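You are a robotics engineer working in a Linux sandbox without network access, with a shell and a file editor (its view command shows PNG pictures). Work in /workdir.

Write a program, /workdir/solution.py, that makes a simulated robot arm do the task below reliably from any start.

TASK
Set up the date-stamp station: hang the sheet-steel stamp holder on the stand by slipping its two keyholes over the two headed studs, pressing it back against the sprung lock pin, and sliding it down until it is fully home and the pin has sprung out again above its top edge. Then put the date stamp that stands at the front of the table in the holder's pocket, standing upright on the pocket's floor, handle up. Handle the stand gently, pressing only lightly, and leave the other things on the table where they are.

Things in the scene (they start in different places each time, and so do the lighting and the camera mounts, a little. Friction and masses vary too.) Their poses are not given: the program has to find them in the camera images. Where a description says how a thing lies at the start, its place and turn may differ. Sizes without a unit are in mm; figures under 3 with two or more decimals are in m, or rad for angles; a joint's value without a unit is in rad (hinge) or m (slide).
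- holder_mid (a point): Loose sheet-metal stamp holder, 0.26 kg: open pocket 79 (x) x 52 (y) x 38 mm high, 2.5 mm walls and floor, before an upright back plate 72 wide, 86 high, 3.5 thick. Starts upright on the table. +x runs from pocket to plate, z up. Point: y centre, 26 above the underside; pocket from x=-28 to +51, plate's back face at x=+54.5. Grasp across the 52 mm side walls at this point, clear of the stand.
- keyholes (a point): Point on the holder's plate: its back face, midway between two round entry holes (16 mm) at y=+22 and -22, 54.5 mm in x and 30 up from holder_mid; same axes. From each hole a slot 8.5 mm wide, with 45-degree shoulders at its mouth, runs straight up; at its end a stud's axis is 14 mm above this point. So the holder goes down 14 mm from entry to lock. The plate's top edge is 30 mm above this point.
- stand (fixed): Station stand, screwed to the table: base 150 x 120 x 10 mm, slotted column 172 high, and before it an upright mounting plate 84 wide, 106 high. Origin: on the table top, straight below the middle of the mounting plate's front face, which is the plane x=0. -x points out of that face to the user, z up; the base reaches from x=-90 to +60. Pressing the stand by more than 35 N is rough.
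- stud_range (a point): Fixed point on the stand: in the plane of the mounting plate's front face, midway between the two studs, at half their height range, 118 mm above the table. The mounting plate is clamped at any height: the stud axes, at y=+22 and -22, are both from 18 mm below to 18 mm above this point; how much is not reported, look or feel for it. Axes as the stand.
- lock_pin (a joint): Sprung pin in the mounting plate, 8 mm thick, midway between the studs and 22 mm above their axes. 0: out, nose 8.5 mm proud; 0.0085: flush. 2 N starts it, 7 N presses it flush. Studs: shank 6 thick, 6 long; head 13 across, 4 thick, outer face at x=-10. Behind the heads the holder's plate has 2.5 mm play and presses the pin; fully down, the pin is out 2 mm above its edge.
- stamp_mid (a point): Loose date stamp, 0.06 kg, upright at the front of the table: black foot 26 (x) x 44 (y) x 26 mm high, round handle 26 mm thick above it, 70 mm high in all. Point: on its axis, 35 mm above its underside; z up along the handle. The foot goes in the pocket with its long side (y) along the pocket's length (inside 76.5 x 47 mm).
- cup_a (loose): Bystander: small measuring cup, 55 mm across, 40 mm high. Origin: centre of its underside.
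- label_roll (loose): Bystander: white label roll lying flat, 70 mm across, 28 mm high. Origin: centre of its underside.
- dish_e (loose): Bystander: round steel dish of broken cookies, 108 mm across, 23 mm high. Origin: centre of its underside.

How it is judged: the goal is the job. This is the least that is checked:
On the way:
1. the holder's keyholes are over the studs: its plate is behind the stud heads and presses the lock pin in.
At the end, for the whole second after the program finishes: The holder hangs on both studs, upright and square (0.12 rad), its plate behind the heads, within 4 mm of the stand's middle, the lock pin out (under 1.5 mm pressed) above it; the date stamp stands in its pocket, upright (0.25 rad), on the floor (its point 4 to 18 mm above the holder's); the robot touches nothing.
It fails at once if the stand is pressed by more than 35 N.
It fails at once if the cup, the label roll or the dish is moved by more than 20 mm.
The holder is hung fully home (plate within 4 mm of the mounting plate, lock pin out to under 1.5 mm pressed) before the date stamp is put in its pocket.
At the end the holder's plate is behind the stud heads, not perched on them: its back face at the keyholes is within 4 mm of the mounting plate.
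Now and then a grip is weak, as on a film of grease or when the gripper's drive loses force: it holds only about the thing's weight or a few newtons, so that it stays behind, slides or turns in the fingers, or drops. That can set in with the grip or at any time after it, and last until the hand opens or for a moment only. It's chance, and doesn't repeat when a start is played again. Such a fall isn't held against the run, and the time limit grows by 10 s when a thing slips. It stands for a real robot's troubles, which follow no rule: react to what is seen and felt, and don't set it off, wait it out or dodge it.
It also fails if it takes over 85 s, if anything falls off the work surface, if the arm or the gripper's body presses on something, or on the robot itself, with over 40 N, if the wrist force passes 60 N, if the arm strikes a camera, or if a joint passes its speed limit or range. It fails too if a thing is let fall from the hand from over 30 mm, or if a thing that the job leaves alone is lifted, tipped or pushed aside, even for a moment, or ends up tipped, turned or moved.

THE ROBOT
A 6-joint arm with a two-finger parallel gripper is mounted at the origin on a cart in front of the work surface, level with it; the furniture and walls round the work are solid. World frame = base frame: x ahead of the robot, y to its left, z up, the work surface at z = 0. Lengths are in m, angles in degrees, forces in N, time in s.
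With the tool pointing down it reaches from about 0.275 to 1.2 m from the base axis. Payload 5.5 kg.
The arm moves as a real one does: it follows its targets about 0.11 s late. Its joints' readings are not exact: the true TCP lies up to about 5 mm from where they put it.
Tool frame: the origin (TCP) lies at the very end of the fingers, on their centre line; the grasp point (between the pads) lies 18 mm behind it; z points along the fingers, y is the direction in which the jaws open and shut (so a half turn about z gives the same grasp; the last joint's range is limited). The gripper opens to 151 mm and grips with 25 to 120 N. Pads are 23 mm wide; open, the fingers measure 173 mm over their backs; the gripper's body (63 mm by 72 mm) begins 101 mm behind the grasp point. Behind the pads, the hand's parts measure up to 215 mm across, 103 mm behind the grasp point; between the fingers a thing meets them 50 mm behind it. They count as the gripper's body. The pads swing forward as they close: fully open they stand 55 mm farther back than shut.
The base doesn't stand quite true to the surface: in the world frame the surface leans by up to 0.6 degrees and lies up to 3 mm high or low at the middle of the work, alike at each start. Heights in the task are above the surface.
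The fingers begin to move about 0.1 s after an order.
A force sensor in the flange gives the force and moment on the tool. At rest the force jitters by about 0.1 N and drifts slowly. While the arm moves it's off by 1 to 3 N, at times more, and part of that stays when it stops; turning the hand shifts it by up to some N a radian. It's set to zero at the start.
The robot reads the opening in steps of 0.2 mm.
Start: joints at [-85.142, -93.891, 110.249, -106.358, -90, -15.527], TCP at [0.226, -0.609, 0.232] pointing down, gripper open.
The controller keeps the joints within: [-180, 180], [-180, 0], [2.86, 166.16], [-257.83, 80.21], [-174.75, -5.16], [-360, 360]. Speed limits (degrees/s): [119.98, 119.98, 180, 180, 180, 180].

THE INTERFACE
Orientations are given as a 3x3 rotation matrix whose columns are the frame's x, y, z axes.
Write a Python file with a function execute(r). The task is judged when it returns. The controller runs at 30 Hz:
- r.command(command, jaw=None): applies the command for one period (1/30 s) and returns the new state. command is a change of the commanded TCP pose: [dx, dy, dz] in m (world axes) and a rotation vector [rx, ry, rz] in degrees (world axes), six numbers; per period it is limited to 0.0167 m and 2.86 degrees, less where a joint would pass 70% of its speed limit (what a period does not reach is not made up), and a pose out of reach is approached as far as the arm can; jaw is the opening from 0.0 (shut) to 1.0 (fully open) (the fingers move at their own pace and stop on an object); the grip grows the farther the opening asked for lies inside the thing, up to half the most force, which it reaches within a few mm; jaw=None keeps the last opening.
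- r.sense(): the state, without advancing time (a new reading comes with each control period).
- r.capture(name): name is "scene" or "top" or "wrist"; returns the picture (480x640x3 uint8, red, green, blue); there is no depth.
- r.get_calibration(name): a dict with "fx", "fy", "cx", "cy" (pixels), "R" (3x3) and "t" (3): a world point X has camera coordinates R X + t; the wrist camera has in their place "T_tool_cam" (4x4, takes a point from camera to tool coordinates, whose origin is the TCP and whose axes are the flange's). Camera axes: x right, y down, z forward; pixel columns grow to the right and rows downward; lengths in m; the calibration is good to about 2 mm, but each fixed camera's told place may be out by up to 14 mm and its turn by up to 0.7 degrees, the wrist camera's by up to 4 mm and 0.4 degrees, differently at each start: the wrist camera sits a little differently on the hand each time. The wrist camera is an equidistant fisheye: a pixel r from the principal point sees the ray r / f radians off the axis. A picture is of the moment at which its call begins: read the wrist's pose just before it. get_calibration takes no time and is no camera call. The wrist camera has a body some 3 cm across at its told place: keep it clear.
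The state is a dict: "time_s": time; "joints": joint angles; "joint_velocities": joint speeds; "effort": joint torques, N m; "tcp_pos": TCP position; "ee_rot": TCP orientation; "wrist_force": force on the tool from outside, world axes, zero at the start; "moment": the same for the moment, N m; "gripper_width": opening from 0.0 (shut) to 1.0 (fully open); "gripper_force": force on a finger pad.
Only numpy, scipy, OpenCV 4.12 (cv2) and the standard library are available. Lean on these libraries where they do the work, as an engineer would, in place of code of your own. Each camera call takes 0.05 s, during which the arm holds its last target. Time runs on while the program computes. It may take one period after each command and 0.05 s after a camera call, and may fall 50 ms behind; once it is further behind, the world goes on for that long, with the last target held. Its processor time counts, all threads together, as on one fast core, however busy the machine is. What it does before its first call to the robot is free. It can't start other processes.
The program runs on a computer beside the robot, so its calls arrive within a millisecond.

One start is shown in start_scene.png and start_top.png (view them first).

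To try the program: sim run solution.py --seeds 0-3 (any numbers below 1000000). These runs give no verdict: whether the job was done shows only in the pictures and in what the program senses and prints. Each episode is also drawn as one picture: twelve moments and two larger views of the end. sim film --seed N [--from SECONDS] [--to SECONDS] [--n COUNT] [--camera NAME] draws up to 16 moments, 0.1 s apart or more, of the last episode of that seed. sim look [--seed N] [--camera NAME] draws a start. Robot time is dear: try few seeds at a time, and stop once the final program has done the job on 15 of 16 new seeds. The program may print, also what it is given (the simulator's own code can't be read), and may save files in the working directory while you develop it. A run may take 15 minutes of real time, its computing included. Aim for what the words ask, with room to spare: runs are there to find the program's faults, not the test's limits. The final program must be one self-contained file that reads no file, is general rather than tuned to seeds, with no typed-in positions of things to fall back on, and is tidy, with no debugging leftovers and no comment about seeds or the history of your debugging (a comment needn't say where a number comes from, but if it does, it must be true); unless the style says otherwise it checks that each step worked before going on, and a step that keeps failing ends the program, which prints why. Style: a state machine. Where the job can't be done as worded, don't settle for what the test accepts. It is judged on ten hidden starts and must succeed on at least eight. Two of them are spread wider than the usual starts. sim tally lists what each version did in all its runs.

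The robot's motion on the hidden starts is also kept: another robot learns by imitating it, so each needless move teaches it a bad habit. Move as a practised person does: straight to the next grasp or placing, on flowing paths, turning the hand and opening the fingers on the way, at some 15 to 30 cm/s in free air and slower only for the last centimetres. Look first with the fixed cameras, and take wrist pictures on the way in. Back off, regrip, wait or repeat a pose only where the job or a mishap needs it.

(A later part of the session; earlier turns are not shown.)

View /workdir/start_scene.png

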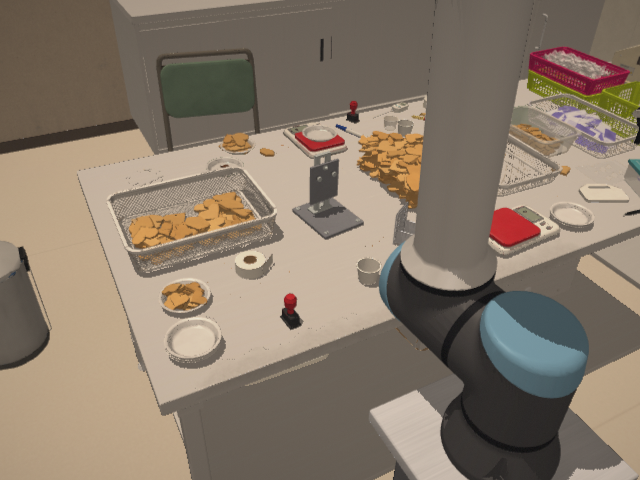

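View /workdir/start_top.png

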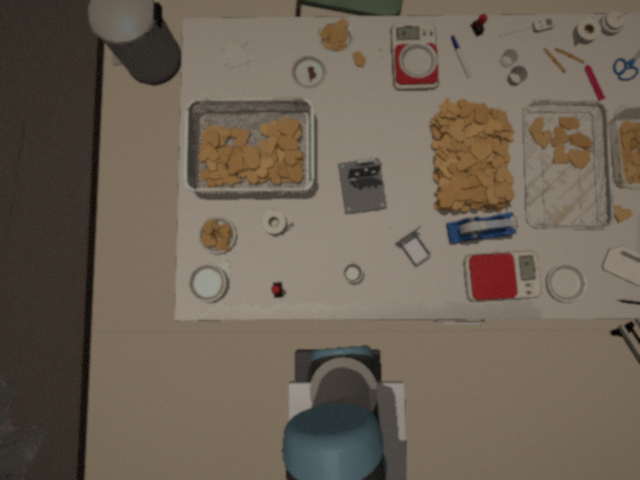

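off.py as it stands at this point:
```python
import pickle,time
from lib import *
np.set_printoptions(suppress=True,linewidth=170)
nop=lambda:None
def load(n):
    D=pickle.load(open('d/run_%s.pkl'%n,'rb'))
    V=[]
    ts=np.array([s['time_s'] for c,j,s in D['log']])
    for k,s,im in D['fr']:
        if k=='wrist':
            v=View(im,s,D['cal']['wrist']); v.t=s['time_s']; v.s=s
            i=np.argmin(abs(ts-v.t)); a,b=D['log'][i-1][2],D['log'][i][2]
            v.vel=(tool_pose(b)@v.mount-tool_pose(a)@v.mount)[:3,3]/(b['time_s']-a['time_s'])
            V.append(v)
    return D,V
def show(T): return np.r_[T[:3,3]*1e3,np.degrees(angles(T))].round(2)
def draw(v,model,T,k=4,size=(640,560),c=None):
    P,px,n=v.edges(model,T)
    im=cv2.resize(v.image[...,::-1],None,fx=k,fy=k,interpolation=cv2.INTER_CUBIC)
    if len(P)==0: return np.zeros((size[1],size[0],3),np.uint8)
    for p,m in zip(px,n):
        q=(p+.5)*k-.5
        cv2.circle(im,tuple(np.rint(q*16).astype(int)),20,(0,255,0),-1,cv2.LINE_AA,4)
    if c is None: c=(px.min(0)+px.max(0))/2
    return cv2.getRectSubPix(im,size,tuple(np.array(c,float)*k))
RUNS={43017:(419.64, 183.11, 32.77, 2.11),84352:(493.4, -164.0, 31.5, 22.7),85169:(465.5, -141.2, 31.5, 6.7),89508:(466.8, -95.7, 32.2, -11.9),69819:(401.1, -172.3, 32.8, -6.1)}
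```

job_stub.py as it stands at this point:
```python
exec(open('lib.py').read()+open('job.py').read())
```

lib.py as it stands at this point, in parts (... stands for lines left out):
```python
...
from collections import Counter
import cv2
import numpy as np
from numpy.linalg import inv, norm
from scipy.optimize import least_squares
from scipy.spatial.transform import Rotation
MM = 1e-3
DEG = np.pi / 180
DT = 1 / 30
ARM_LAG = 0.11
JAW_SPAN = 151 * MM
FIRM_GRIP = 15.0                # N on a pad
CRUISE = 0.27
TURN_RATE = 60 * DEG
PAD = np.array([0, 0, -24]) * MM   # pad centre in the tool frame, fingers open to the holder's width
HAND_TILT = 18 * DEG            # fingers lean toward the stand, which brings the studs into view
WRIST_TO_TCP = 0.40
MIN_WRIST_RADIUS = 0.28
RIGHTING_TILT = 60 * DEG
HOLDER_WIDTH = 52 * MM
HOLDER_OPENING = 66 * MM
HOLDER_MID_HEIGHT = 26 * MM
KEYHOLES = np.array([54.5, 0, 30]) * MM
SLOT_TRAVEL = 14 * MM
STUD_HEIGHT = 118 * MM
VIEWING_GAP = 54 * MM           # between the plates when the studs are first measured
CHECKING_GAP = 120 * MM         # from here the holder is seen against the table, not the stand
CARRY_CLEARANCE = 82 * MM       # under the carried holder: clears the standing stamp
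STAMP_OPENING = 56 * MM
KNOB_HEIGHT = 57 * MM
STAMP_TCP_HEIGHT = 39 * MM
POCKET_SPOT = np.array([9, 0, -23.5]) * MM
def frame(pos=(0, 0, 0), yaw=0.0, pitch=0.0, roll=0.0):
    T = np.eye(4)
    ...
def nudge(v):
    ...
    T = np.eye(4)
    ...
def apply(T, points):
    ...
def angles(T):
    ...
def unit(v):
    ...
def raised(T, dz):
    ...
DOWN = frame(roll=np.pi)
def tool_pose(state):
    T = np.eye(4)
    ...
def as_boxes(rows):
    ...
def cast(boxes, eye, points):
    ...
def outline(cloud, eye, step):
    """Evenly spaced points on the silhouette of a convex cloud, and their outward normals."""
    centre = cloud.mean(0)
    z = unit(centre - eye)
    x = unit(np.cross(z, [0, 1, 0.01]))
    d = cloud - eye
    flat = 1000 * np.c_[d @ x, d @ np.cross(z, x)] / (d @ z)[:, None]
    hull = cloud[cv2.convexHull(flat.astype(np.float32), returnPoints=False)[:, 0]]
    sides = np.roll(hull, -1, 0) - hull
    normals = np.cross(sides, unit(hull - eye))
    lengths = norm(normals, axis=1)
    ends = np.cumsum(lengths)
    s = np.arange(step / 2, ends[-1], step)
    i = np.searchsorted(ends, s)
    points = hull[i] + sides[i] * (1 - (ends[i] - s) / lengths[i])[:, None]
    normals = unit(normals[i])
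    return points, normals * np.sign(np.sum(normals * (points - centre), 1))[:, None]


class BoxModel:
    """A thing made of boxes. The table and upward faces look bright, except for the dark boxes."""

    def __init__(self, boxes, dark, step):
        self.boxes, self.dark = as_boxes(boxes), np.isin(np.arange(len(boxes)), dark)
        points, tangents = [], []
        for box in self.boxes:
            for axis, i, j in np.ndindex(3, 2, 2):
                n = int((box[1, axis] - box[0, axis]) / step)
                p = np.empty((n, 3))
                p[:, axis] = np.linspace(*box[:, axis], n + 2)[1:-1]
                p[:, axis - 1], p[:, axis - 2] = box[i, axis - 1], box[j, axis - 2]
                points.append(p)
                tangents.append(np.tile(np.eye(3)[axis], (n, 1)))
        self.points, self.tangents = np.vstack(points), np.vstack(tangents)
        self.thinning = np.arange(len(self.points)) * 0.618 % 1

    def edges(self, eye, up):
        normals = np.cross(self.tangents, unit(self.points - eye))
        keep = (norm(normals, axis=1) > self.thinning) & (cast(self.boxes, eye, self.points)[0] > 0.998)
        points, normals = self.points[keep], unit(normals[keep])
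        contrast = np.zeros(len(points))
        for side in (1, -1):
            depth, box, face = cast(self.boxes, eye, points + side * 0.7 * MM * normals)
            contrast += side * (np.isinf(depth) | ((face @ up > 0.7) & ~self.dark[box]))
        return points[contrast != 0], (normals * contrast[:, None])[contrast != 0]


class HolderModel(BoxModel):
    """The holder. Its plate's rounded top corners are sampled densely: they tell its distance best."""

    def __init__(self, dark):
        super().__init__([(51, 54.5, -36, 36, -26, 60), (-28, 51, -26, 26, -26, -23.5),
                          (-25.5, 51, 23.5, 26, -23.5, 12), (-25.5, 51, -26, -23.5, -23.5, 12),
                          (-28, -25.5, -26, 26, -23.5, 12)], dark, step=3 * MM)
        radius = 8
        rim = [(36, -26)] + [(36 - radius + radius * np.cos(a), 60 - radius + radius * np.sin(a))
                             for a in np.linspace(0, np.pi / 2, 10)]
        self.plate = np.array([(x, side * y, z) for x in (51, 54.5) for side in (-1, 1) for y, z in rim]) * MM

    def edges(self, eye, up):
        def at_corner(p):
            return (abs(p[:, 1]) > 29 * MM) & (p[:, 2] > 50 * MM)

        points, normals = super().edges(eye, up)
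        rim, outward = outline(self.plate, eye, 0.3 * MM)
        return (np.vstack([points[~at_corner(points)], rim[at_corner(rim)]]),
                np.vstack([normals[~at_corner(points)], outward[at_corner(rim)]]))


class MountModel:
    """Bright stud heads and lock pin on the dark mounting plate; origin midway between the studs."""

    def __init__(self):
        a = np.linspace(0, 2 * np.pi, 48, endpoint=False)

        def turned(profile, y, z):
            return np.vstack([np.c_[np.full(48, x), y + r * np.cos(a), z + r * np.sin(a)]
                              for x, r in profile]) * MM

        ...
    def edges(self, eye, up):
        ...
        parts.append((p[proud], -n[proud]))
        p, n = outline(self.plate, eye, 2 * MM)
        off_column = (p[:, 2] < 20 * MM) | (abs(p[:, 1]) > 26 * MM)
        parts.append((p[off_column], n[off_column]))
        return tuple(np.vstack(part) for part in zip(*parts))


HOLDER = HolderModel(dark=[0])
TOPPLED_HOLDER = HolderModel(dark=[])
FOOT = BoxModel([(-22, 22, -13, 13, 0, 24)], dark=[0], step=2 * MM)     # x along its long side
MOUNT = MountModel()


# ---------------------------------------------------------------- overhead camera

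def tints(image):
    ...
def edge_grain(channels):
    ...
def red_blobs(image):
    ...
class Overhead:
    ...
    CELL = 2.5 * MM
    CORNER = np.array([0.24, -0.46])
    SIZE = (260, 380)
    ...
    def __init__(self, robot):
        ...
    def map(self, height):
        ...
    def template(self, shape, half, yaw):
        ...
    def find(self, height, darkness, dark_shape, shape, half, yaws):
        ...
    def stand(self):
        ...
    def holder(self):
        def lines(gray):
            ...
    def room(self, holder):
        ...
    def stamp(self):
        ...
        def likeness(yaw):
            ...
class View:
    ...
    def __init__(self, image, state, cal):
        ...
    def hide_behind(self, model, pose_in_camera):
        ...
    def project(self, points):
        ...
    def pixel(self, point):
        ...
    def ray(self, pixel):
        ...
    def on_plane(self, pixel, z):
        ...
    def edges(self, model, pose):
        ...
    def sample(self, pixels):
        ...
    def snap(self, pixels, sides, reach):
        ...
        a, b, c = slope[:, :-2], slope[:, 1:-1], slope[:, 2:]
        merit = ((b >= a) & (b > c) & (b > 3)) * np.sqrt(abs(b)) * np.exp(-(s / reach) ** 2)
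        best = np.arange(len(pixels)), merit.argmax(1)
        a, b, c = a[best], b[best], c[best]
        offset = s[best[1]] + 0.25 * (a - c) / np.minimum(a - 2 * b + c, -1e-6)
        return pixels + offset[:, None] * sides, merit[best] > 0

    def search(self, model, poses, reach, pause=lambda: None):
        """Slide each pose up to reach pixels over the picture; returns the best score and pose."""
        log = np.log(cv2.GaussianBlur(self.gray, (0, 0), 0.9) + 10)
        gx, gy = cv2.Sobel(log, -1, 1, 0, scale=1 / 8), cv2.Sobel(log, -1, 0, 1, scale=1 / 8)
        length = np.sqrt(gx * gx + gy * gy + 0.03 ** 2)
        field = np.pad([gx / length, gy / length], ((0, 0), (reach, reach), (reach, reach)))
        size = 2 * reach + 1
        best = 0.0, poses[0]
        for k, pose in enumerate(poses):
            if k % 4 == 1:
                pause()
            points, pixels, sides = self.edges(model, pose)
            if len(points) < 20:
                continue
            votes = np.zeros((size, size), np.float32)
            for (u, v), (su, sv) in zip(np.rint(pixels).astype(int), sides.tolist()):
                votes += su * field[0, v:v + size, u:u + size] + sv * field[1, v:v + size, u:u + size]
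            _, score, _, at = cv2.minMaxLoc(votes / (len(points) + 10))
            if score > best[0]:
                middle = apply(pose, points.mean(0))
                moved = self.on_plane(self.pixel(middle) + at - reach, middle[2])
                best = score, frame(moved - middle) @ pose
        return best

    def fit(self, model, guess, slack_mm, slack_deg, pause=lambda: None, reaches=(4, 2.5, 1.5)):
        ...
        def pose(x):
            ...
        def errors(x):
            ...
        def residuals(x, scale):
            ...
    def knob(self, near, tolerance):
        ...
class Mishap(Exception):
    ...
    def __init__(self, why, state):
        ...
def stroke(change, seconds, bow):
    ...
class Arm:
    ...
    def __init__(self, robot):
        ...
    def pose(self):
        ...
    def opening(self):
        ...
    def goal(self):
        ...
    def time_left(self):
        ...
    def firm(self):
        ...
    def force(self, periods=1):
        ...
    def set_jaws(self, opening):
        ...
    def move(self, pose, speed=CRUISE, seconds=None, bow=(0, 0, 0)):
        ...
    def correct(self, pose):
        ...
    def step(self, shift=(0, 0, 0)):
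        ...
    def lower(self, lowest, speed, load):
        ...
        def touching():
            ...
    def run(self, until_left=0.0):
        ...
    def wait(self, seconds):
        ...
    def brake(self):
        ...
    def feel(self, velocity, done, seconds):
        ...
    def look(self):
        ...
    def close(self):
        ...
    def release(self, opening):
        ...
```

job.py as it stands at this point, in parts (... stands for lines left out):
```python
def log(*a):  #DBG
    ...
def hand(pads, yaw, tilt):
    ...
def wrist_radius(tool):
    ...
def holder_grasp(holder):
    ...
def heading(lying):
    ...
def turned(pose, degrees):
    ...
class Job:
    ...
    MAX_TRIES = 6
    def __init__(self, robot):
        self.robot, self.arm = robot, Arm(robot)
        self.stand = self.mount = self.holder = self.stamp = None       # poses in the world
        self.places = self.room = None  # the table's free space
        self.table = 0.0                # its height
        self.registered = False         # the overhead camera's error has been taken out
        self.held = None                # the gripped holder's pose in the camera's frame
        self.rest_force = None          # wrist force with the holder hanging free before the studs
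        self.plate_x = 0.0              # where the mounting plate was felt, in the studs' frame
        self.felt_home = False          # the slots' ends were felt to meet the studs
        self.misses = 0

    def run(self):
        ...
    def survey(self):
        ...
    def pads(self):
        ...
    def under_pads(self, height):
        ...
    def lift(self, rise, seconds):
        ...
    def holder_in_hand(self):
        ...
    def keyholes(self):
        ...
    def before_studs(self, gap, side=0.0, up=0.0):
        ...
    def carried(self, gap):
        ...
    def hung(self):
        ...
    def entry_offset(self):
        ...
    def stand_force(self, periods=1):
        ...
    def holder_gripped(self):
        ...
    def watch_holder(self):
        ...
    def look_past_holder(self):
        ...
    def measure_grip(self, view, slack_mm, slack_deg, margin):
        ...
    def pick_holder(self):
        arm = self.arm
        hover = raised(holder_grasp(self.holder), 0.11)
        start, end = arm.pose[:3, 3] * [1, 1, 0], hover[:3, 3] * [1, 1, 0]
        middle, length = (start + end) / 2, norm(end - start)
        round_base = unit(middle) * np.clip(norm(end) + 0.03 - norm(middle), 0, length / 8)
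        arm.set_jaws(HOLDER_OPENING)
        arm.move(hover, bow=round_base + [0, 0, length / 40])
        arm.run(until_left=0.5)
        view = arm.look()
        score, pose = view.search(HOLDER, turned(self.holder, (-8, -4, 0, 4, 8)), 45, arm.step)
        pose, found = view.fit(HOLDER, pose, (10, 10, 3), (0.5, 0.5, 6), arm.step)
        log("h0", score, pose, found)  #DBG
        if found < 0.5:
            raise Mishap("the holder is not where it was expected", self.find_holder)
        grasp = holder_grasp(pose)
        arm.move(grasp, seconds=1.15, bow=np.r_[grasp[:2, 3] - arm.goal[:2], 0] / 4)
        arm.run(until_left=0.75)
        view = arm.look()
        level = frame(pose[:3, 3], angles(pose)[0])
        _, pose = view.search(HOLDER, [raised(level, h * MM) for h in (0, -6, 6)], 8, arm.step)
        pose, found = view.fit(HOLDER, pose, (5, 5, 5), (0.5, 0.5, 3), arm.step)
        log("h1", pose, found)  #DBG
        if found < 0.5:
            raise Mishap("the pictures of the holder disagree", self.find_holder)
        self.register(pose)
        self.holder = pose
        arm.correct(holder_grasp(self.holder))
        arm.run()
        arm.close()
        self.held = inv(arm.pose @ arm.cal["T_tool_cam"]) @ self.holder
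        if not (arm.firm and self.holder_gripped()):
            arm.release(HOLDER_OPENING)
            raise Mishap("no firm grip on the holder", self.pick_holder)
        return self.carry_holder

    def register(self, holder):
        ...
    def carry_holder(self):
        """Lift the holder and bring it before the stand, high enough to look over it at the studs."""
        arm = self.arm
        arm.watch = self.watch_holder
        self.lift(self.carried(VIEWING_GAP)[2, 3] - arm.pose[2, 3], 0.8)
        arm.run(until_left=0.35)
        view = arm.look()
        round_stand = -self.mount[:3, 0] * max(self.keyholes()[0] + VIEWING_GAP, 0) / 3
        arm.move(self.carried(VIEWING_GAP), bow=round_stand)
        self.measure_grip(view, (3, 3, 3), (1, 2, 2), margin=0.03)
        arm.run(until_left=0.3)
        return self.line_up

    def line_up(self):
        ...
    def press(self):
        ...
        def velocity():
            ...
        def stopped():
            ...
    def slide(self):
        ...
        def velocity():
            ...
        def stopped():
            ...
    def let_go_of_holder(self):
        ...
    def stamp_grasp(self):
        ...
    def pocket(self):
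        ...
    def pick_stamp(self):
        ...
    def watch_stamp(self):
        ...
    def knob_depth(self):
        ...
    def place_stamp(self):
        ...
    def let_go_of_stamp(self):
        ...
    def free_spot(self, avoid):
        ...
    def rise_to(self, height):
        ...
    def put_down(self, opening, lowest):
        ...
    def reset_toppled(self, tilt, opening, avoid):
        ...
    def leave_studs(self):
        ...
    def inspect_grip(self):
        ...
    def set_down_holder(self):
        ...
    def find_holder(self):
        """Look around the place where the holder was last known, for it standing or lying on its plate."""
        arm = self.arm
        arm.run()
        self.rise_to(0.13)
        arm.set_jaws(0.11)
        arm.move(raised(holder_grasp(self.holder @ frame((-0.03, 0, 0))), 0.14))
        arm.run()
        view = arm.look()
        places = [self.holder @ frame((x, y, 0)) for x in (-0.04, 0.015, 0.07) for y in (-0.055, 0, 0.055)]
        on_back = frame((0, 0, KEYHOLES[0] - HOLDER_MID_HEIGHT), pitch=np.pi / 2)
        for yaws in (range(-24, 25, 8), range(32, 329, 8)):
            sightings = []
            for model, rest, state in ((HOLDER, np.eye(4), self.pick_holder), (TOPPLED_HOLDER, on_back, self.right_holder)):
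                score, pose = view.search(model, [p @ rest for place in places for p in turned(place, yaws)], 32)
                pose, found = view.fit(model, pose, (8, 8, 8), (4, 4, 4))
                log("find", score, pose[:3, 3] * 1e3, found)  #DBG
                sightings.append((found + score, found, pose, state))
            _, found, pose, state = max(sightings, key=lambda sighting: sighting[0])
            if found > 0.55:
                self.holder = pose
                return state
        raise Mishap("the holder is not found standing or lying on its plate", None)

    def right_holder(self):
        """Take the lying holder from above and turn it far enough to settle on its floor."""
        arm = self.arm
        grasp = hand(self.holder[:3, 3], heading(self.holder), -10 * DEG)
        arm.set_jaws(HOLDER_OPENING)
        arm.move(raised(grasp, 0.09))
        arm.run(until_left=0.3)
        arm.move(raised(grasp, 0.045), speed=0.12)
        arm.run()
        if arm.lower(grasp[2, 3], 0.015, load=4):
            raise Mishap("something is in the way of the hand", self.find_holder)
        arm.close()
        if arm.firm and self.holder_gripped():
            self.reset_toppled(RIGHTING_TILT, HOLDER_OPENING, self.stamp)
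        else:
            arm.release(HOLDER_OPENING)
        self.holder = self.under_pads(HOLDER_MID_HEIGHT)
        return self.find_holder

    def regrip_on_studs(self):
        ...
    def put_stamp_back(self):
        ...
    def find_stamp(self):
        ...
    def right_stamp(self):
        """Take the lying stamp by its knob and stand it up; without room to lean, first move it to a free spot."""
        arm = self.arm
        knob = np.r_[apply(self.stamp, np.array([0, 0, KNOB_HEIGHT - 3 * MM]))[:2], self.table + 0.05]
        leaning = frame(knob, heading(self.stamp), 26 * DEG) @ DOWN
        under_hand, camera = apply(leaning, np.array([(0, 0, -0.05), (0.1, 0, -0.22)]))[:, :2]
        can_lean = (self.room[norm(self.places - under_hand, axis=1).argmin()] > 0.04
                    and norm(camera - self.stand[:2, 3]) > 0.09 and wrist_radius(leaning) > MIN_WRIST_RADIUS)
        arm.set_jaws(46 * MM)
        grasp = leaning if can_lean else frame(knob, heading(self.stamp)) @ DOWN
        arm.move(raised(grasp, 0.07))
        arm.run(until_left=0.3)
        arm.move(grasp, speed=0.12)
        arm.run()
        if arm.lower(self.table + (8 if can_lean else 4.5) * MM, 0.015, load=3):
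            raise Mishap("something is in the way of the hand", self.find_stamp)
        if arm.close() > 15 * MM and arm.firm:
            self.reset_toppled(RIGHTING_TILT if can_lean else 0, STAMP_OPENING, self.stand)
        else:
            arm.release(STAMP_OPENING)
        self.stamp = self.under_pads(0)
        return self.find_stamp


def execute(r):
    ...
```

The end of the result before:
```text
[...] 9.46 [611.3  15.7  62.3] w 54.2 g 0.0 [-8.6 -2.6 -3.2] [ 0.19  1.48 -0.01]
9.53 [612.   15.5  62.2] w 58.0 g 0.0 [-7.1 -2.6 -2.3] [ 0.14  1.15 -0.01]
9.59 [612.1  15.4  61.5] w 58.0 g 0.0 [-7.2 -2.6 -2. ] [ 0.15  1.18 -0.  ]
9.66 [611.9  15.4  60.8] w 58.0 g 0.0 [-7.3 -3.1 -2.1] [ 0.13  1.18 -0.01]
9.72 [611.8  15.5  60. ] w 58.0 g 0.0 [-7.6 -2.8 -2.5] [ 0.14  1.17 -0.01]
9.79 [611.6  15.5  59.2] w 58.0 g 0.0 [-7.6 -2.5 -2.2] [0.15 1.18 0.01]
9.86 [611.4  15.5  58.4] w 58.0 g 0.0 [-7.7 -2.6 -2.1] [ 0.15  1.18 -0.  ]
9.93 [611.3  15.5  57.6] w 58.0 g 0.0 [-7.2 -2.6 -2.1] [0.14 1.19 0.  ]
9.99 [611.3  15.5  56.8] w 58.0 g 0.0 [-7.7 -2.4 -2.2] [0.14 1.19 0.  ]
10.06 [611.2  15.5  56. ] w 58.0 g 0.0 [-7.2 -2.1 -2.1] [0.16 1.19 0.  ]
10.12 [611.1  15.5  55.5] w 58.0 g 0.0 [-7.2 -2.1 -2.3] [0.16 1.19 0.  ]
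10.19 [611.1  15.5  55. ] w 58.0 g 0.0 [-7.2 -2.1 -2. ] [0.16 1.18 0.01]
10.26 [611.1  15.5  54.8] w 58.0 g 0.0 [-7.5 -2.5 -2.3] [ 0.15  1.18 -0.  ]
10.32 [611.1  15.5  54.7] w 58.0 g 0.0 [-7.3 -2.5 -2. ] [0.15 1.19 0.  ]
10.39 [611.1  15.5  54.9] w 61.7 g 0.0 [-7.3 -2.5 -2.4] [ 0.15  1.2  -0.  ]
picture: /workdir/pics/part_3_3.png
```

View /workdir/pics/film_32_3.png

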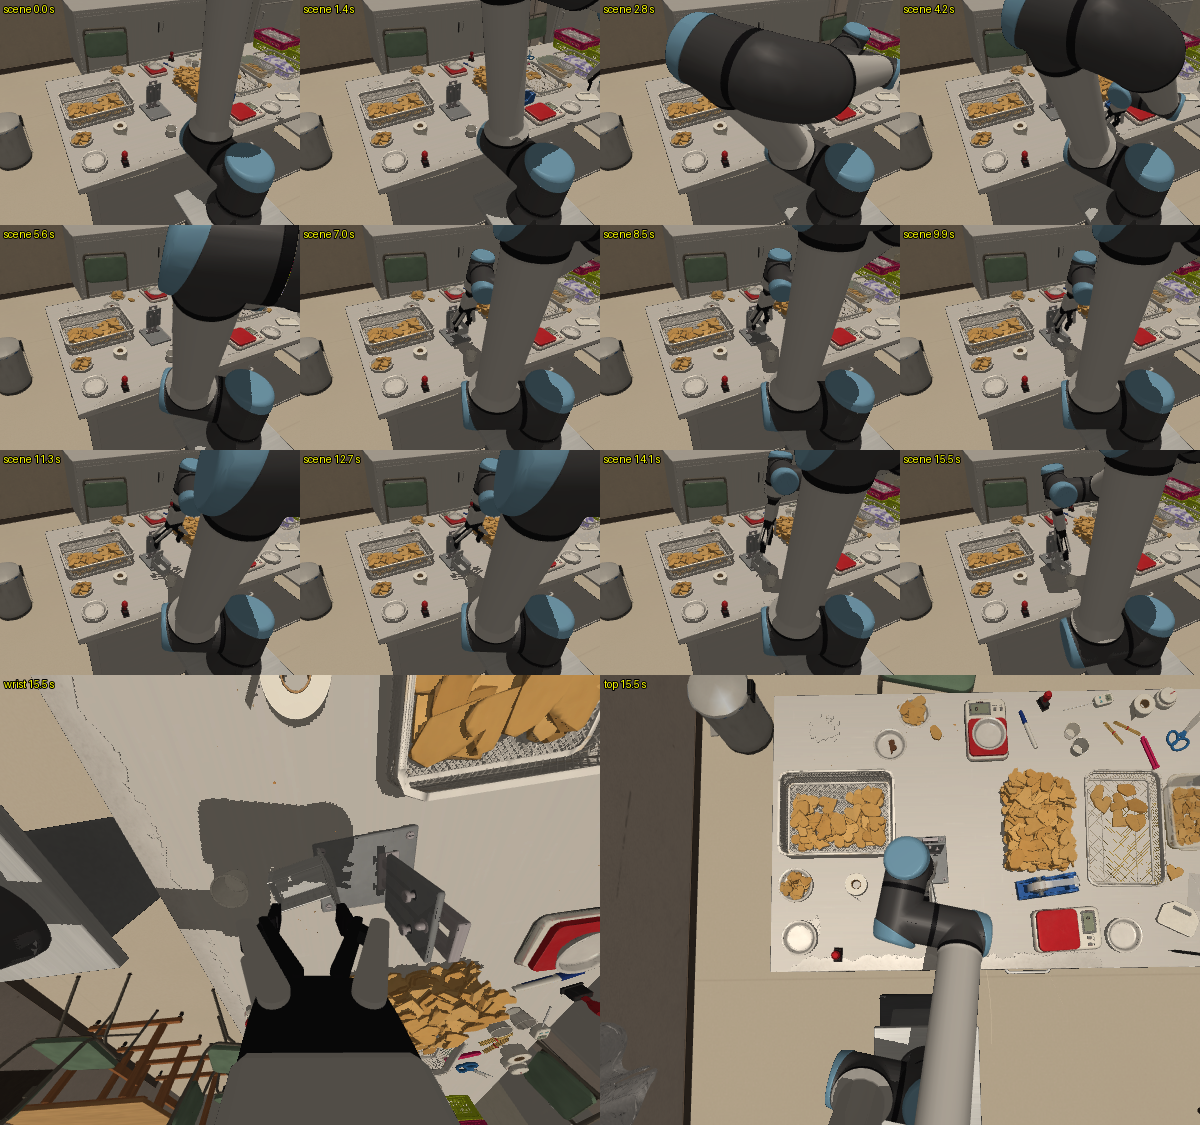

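```bash
cd /workdir && cat > t14.py <<'E'
from off import *
from job_stub import *
D,V=load(69819); v=V[-1]; print(len(V),v.t)
H=frame((0.589,-0.020,0.032),2*DEG)
places = [H @ frame((x, y, 0)) for x in (-0.04, 0.015, 0.07) for y in (-0.055, 0, 0.055)]
on_back = frame((0, 0, KEYHOLES[0] - HOLDER_MID_HEIGHT), pitch=np.pi / 2)
L=[]
for model,rest,yaws in ((HOLDER,np.eye(4),range(-24,25,8)),(TOPPLED_HOLDER,on_back,range(32,329,8)),(TOPPLED_HOLDER,on_back,range(-24,25,8))):
    s,p=v.search(model,[p@rest for pl in places for p in turned(pl,yaws)],32)
    p,f=v.fit(model,p,(8,8,8),(4,4,4)); print(s,f,show(p),len(v.edges(model,p)[0]))
    L.append(draw(v,model,p,c=(320,220),size=(640,800)))
cv2.imwrite('a.png',np.hstack(L))
E
python t14.py
```

View /workdir/a.png

```text
7 11.0417
0.4062616229057312 0.569377990430622 [553.64 -12.82  30.37  13.23   3.12  -2.33] 209
0.7965041399002075 0.7777777777777778 [ 583.15  -17.84   55.18  -23.     89.01 -130.83] 90
0.6311442852020264 0.4662576687116564 [622.29 -10.87  54.7  178.73  88.54 156.1 ] 166
```

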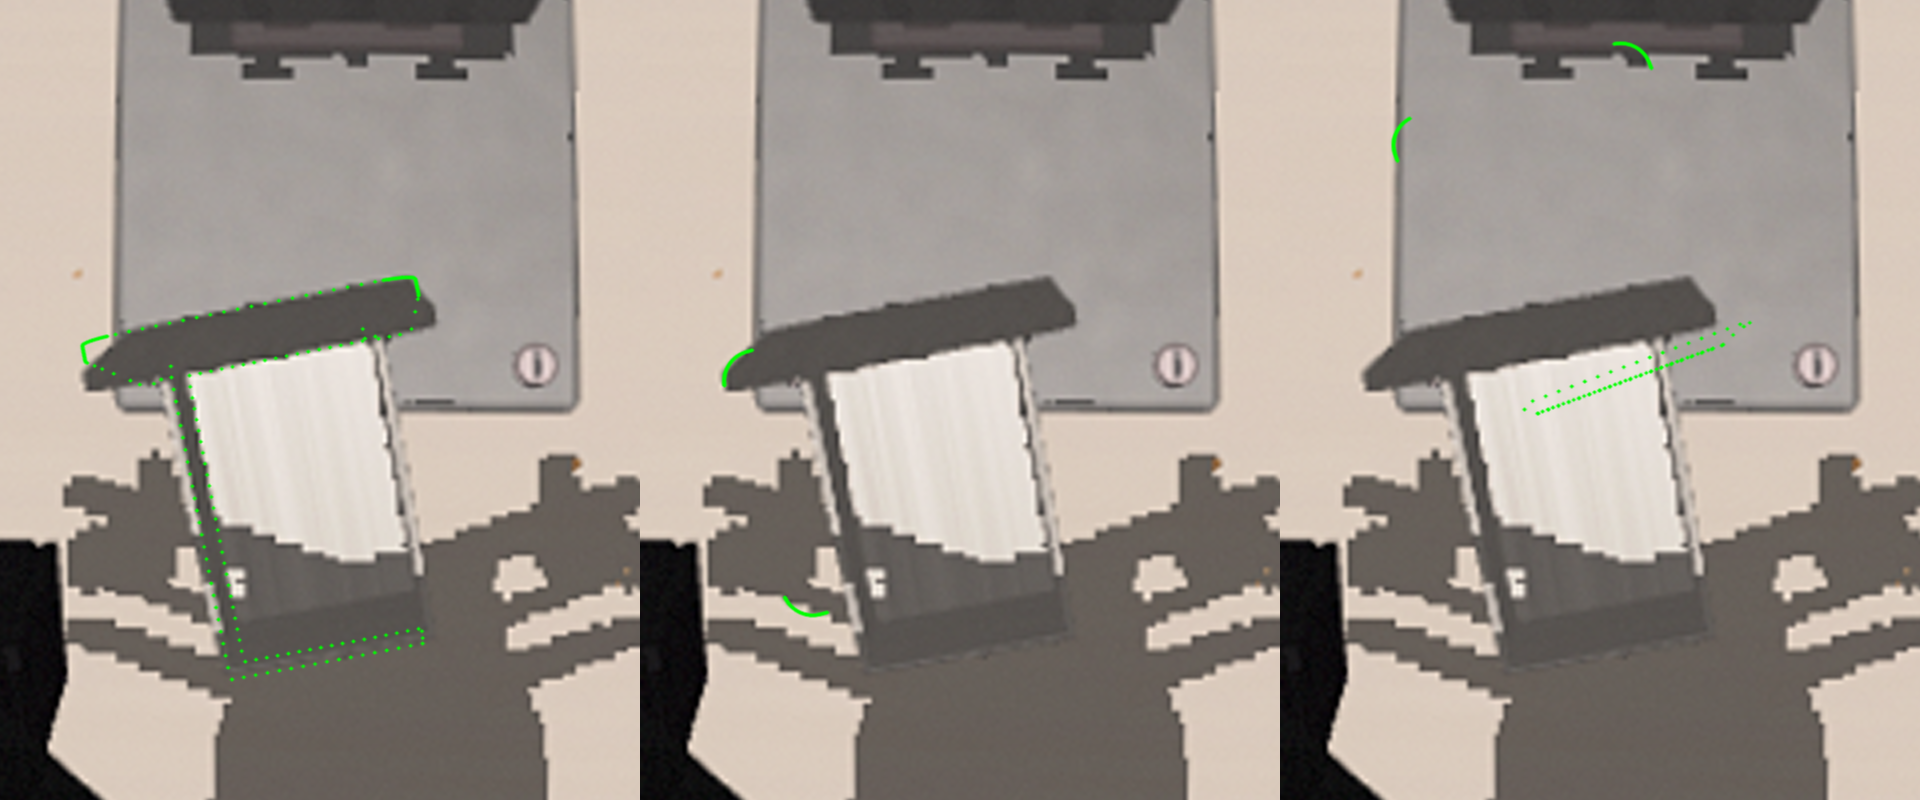

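```bash
cd /workdir && python - <<'E'
l=open('lib.py').read(); j=open('job.py').read()
def rep(s,a,b):
    assert s.count(a)==1,(a,s.count(a)); return s.replace(a,b)
l=rep(l,'''class BoxModel:
    """A thing made of boxes. The table and upward faces look bright, except for the dark boxes."""

    def __init__(self, boxes, dark, step):
        self.boxes, self.dark = as_boxes(boxes), np.isin(np.arange(len(boxes)), dark)
''','''class BoxModel:
    """A thing made of boxes. The table and upward faces look bright, except for the first box."""
    shaded = True

    def __init__(self, boxes, step):
        self.boxes = as_boxes(boxes)
''')
l=rep(l,'''        contrast = np.zeros(len(points))
        for side in (1, -1):
            depth, box, face = cast(self.boxes, eye, points + side * 0.7 * MM * normals)
            contrast += side * (np.isinf(depth) | ((face @ up > 0.7) & ~self.dark[box]))
        return points[contrast != 0], (normals * contrast[:, None])[contrast != 0]

''','''        contrast = self.contrast([cast(self.boxes, eye, points + side * 0.7 * MM * normals) for side in (1, -1)], up)
        return points[contrast != 0], (normals * contrast[:, None])[contrast != 0]

    def contrast(self, hits, up):
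        a, b = (np.isinf(depth) | ((face @ up > 0.7) & (box > 0)) for depth, box, face in hits)
        return 1.0 * a - b


class ShapeModel(BoxModel):
    """All the visible edges of a thing made of boxes, whichever side is the brighter."""
    shaded = False

    def contrast(self, hits, up):
        (depth_a, _, face_a), (depth_b, _, face_b) = hits
        return 1.0 * ((face_a != face_b).any(1) | (abs(np.minimum(depth_a, 2) - np.minimum(depth_b, 2)) > 0.01))

''')
l=rep(l,'''    def __init__(self, dark):
        super().__init__([(51, 54.5, -36, 36, -26, 60), (-28, 51, -26, 26, -26, -23.5),
                          (-25.5, 51, 23.5, 26, -23.5, 12), (-25.5, 51, -26, -23.5, -23.5, 12),
                          (-28, -25.5, -26, 26, -23.5, 12)], dark, step=3 * MM)
''','''    BOXES = [(51, 54.5, -36, 36, -26, 60), (-28, 51, -26, 26, -26, -23.5), (-25.5, 51, 23.5, 26, -23.5, 12),
             (-25.5, 51, -26, -23.5, -23.5, 12), (-28, -25.5, -26, 26, -23.5, 12)]

    def __init__(self):
        super().__init__(self.BOXES, step=3 * MM)
''')
l=rep(l,'''best."""

    BOXES''','''best."""
    BOXES''')
l=rep(l,'''between the studs."""

    def __init__''','''between the studs."""
    shaded = True

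    def __init__''')
l=rep(l,'''HOLDER = HolderModel(dark=[0])
TOPPLED_HOLDER = HolderModel(dark=[])
FOOT = BoxModel([(-22, 22, -13, 13, 0, 24)], dark=[0], step=2 * MM) ''','''HOLDER = HolderModel()
HOLDER_SHAPE = ShapeModel(HolderModel.BOXES, step=6 * MM)
FOOT = BoxModel([(-22, 22, -13, 13, 0, 24)], step=2 * MM) ''')
l=rep(l,'''    def search(self, model, poses, reach, pause=lambda: None):
        """Slide each pose up to reach pixels over the picture; returns the best score and pose."""
        log = np.log(cv2.GaussianBlur(self.gray, (0, 0), 0.9) + 10)
        gx, gy = cv2.Sobel(log, -1, 1, 0, scale=1 / 8), cv2.Sobel(log, -1, 0, 1, scale=1 / 8)
        length = np.sqrt(gx * gx + gy * gy + 0.03 ** 2)
        field = np.pad([gx / length, gy / length], ((0, 0), (reach, reach), (reach, reach)))
''','''    def edge_field(self, shaded):
        """At each pixel, the direction toward bright or, if not shaded, the grain of brightness and tint."""
        log = np.log(cv2.GaussianBlur(self.gray, (0, 0), 0.9) + 10)
        if shaded:
            slope = np.array([cv2.Sobel(log, -1, *order, scale=1 / 8) for order in ((1, 0), (0, 1))])
            return slope / np.sqrt(slope[0] ** 2 + slope[1] ** 2 + 0.03 ** 2)
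        grain, energy = edge_grain(np.dstack([log, 3 * tints(cv2.GaussianBlur(self.image, (0, 0), 1.1))]))
        return np.moveaxis(grain, 2, 0) / (energy + 0.02 ** 2)

    def search(self, model, poses, reach, pause=lambda: None):
        """Slide each pose up to reach pixels over the picture; returns the best score and pose."""
        field = np.pad(self.edge_field(model.shaded), ((0, 0), (reach, reach), (reach, reach)))
''')
l=rep(l,'''            votes = np.zeros((size, size), np.float32)
''','''            if not model.shaded:
                sides = np.c_[sides[:, 0] ** 2 - sides[:, 1] ** 2, 2 * sides.prod(1)]
            votes = np.zeros((size, size), np.float32)
''')
a=j.index("        places = [self.holder @ frame((x, y, 0))"); b=j.index("    def right_holder")
j=j[:a]+'''        places = [self.holder @ frame((x, y, 0)) for x in (-0.04, 0.015, 0.07) for y in (-0.055, 0, 0.055)]
        on_back = frame((0, 0, KEYHOLES[0] - HOLDER_MID_HEIGHT), pitch=np.pi / 2)
        tilts = [frame((0, 0, z * MM), pitch=pitch * DEG, roll=roll * DEG)
                 for z in (0, 5, 10) for pitch in range(-9, 10, 3) for roll in (-8, 0, 8)]
        for yaws in (range(-24, 25, 8), range(32, 329, 8)):
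            sightings = []
            for rest, state in ((np.eye(4), self.pick_holder), (on_back, self.right_holder)):
                _, pose = view.search(HOLDER_SHAPE, [p @ rest for place in places for p in turned(place, yaws)], 32)
                nearby = [p @ tilt @ rest for p in turned(pose @ inv(rest), (-4, 0, 4)) for tilt in tilts]
                sightings.append((*view.search(HOLDER_SHAPE, nearby, 8), state))
            log("find", *[x for s in sightings for x in s[:2]])  #DBG
            score, pose, state = max(sightings, key=lambda sighting: sighting[0])
            if score > 0.45:
                self.holder, self.tilt_doubt = pose, 3
                return state
        raise Mishap("the holder is not found standing or lying on its plate", None)

'''+j[b:]
j=rep(j,'''        self.held = None  ''','''        self.tilt_doubt = 0.5           # degrees by which the loose holder may lean more or less than thought
        self.held = None  ''')
j=rep(j,"(10, 10, 3), (0.5, 0.5, 6)","(10, 10, 3), (self.tilt_doubt, self.tilt_doubt, 6)")
j=rep(j,"(5, 5, 5), (0.5, 0.5, 3)","(5, 5, 5), (self.tilt_doubt, self.tilt_doubt, 3)")
j=rep(j,'''        level = frame(pose[:3, 3], angles(pose)[0])
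        _, pose = view.search(HOLDER, [raised(level, h * MM)''','''        pose = frame(pose[:3, 3], angles(pose)[0], *angles(self.holder)[1:])
        _, pose = view.search(HOLDER, [raised(pose, h * MM)''')
j=rep(j,'''        arm.move(raised(grasp, 0.09))
        arm.run(until_left=0.3)
        arm.move(raised(grasp, 0.045), speed=0.12)
        arm.run()
        if arm.lower(grasp[2, 3], 0.015, load=4):''','''        arm.move(raised(grasp, 0.07))
        arm.run()
        if arm.lower(grasp[2, 3], 0.015, load=4):''')
j=rep(j,'''        arm = self.arm

        def velocity():
            x, _, z = self.keyholes()
            if z < -3.5 * MM:
                arm.watch = None        # from here on the heads retain the holder, whatever the grip does
''','''        arm = self.arm
        arm.watch = None                # going on down is the way to keep the holder, whatever the grip does

        def velocity():
            x, _, z = self.keyholes()
''')
open('lib.py','w').write(l); open('job.py','w').write(j)
E
cat > t14.py <<'E'
from off import *
from job_stub import *
import sys,time
def find(v,H):
    places = [H @ frame((x, y, 0)) for x in (-0.04, 0.015, 0.07) for y in (-0.055, 0, 0.055)]
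    on_back = frame((0, 0, KEYHOLES[0] - HOLDER_MID_HEIGHT), pitch=np.pi / 2)
    tilts = [frame((0, 0, z * MM), pitch=pitch * DEG, roll=roll * DEG) for z in (0, 5, 10) for pitch in range(-9, 10, 3) for roll in (-8, 0, 8)]
    L=[]
    for yaws in (range(-24, 25, 8), range(32, 329, 8)):
        for rest in (np.eye(4),on_back):
            t=time.process_time()
            s0, pose = v.search(HOLDER_SHAPE, [p @ rest for place in places for p in turned(place, yaws)], 32)
            nearby = [p @ tilt @ rest for p in turned(pose @ inv(rest), (-4, 0, 4)) for tilt in tilts]
            s,p=v.search(HOLDER_SHAPE, nearby, 8)
            print(round(s0,2),round(s,2),show(p@inv(rest)),len(v.edges(HOLDER_SHAPE,p)[0]),round(time.process_time()-t,2))
            L.append(draw(v,HOLDER_SHAPE,p,k=3,size=(480,480)))
    return np.hstack(L)
if __name__=='__main__':
    R=[]
    D,V=load(69819); R.append(find(V[-1],frame((0.589,-0.020,0.032),2*DEG)))
    for n,p in ((37407,(441,-93,32)),(62388,(523,-77,32)),(54868,(492,-127,30))):
        D,V=load(n); R.append(find(V[0],frame(np.array(p)*MM+[.02,.01,0],0)))
    cv2.imwrite('a.png',np.vstack(R))
E
OMP_NUM_THREADS=1 python t14.py
```

View /workdir/a.png

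```text
0.42 0.61 [558.87 -12.49  42.    14.    -9.    -0.  ] 136 0.67
0.4 0.42 [630.35   2.81  32.    10.     6.    -0.  ] 102 0.57
0.52 0.52 [ 575.26  -10.48   42.   -166.      3.     -8.  ] 184 1.53
0.49 0.47 [574.07  -5.32  37.   102.     3.    -0.  ] 85 1.45
0.6 0.79 [441.35 -93.55  32.     0.     0.     0.  ] 136 0.92
0.45 0.45 [429.23 -28.44  32.    -0.    -6.     8.  ] 63 0.7
0.55 0.65 [388.64 -90.89  32.   172.    -9.     0.  ] 18 1.87
0.49 0.35 [384.92 -95.06  42.   172.     6.     0.  ] 35 1.55
0.59 0.75 [523.14 -77.92  32.     0.     0.     0.  ] 92 0.81
0.53 0.58 [520.12 -63.66  42.     0.    -6.     0.  ] 45 0.62
0.6 0.67 [554.17 -78.36  32.   176.     3.     0.  ] 112 1.72
0.51 0.62 [ 547.42 -105.01   37.     88.     -3.     -0.  ] 45 1.33
0.48 0.68 [ 491.54 -127.15   30.      4.      0.      0.  ] 99 0.54
0.54 0.61 [ 485.14 -119.07   30.     -0.      3.     -8.  ] 40 0.4
0.6 0.66 [ 515.65 -125.14   30.   -176.      3.      0.  ] 102 1.74
0.46 0.5 [ 520.02 -145.82   40.     96.      9.      0.  ] 82 1.09
```

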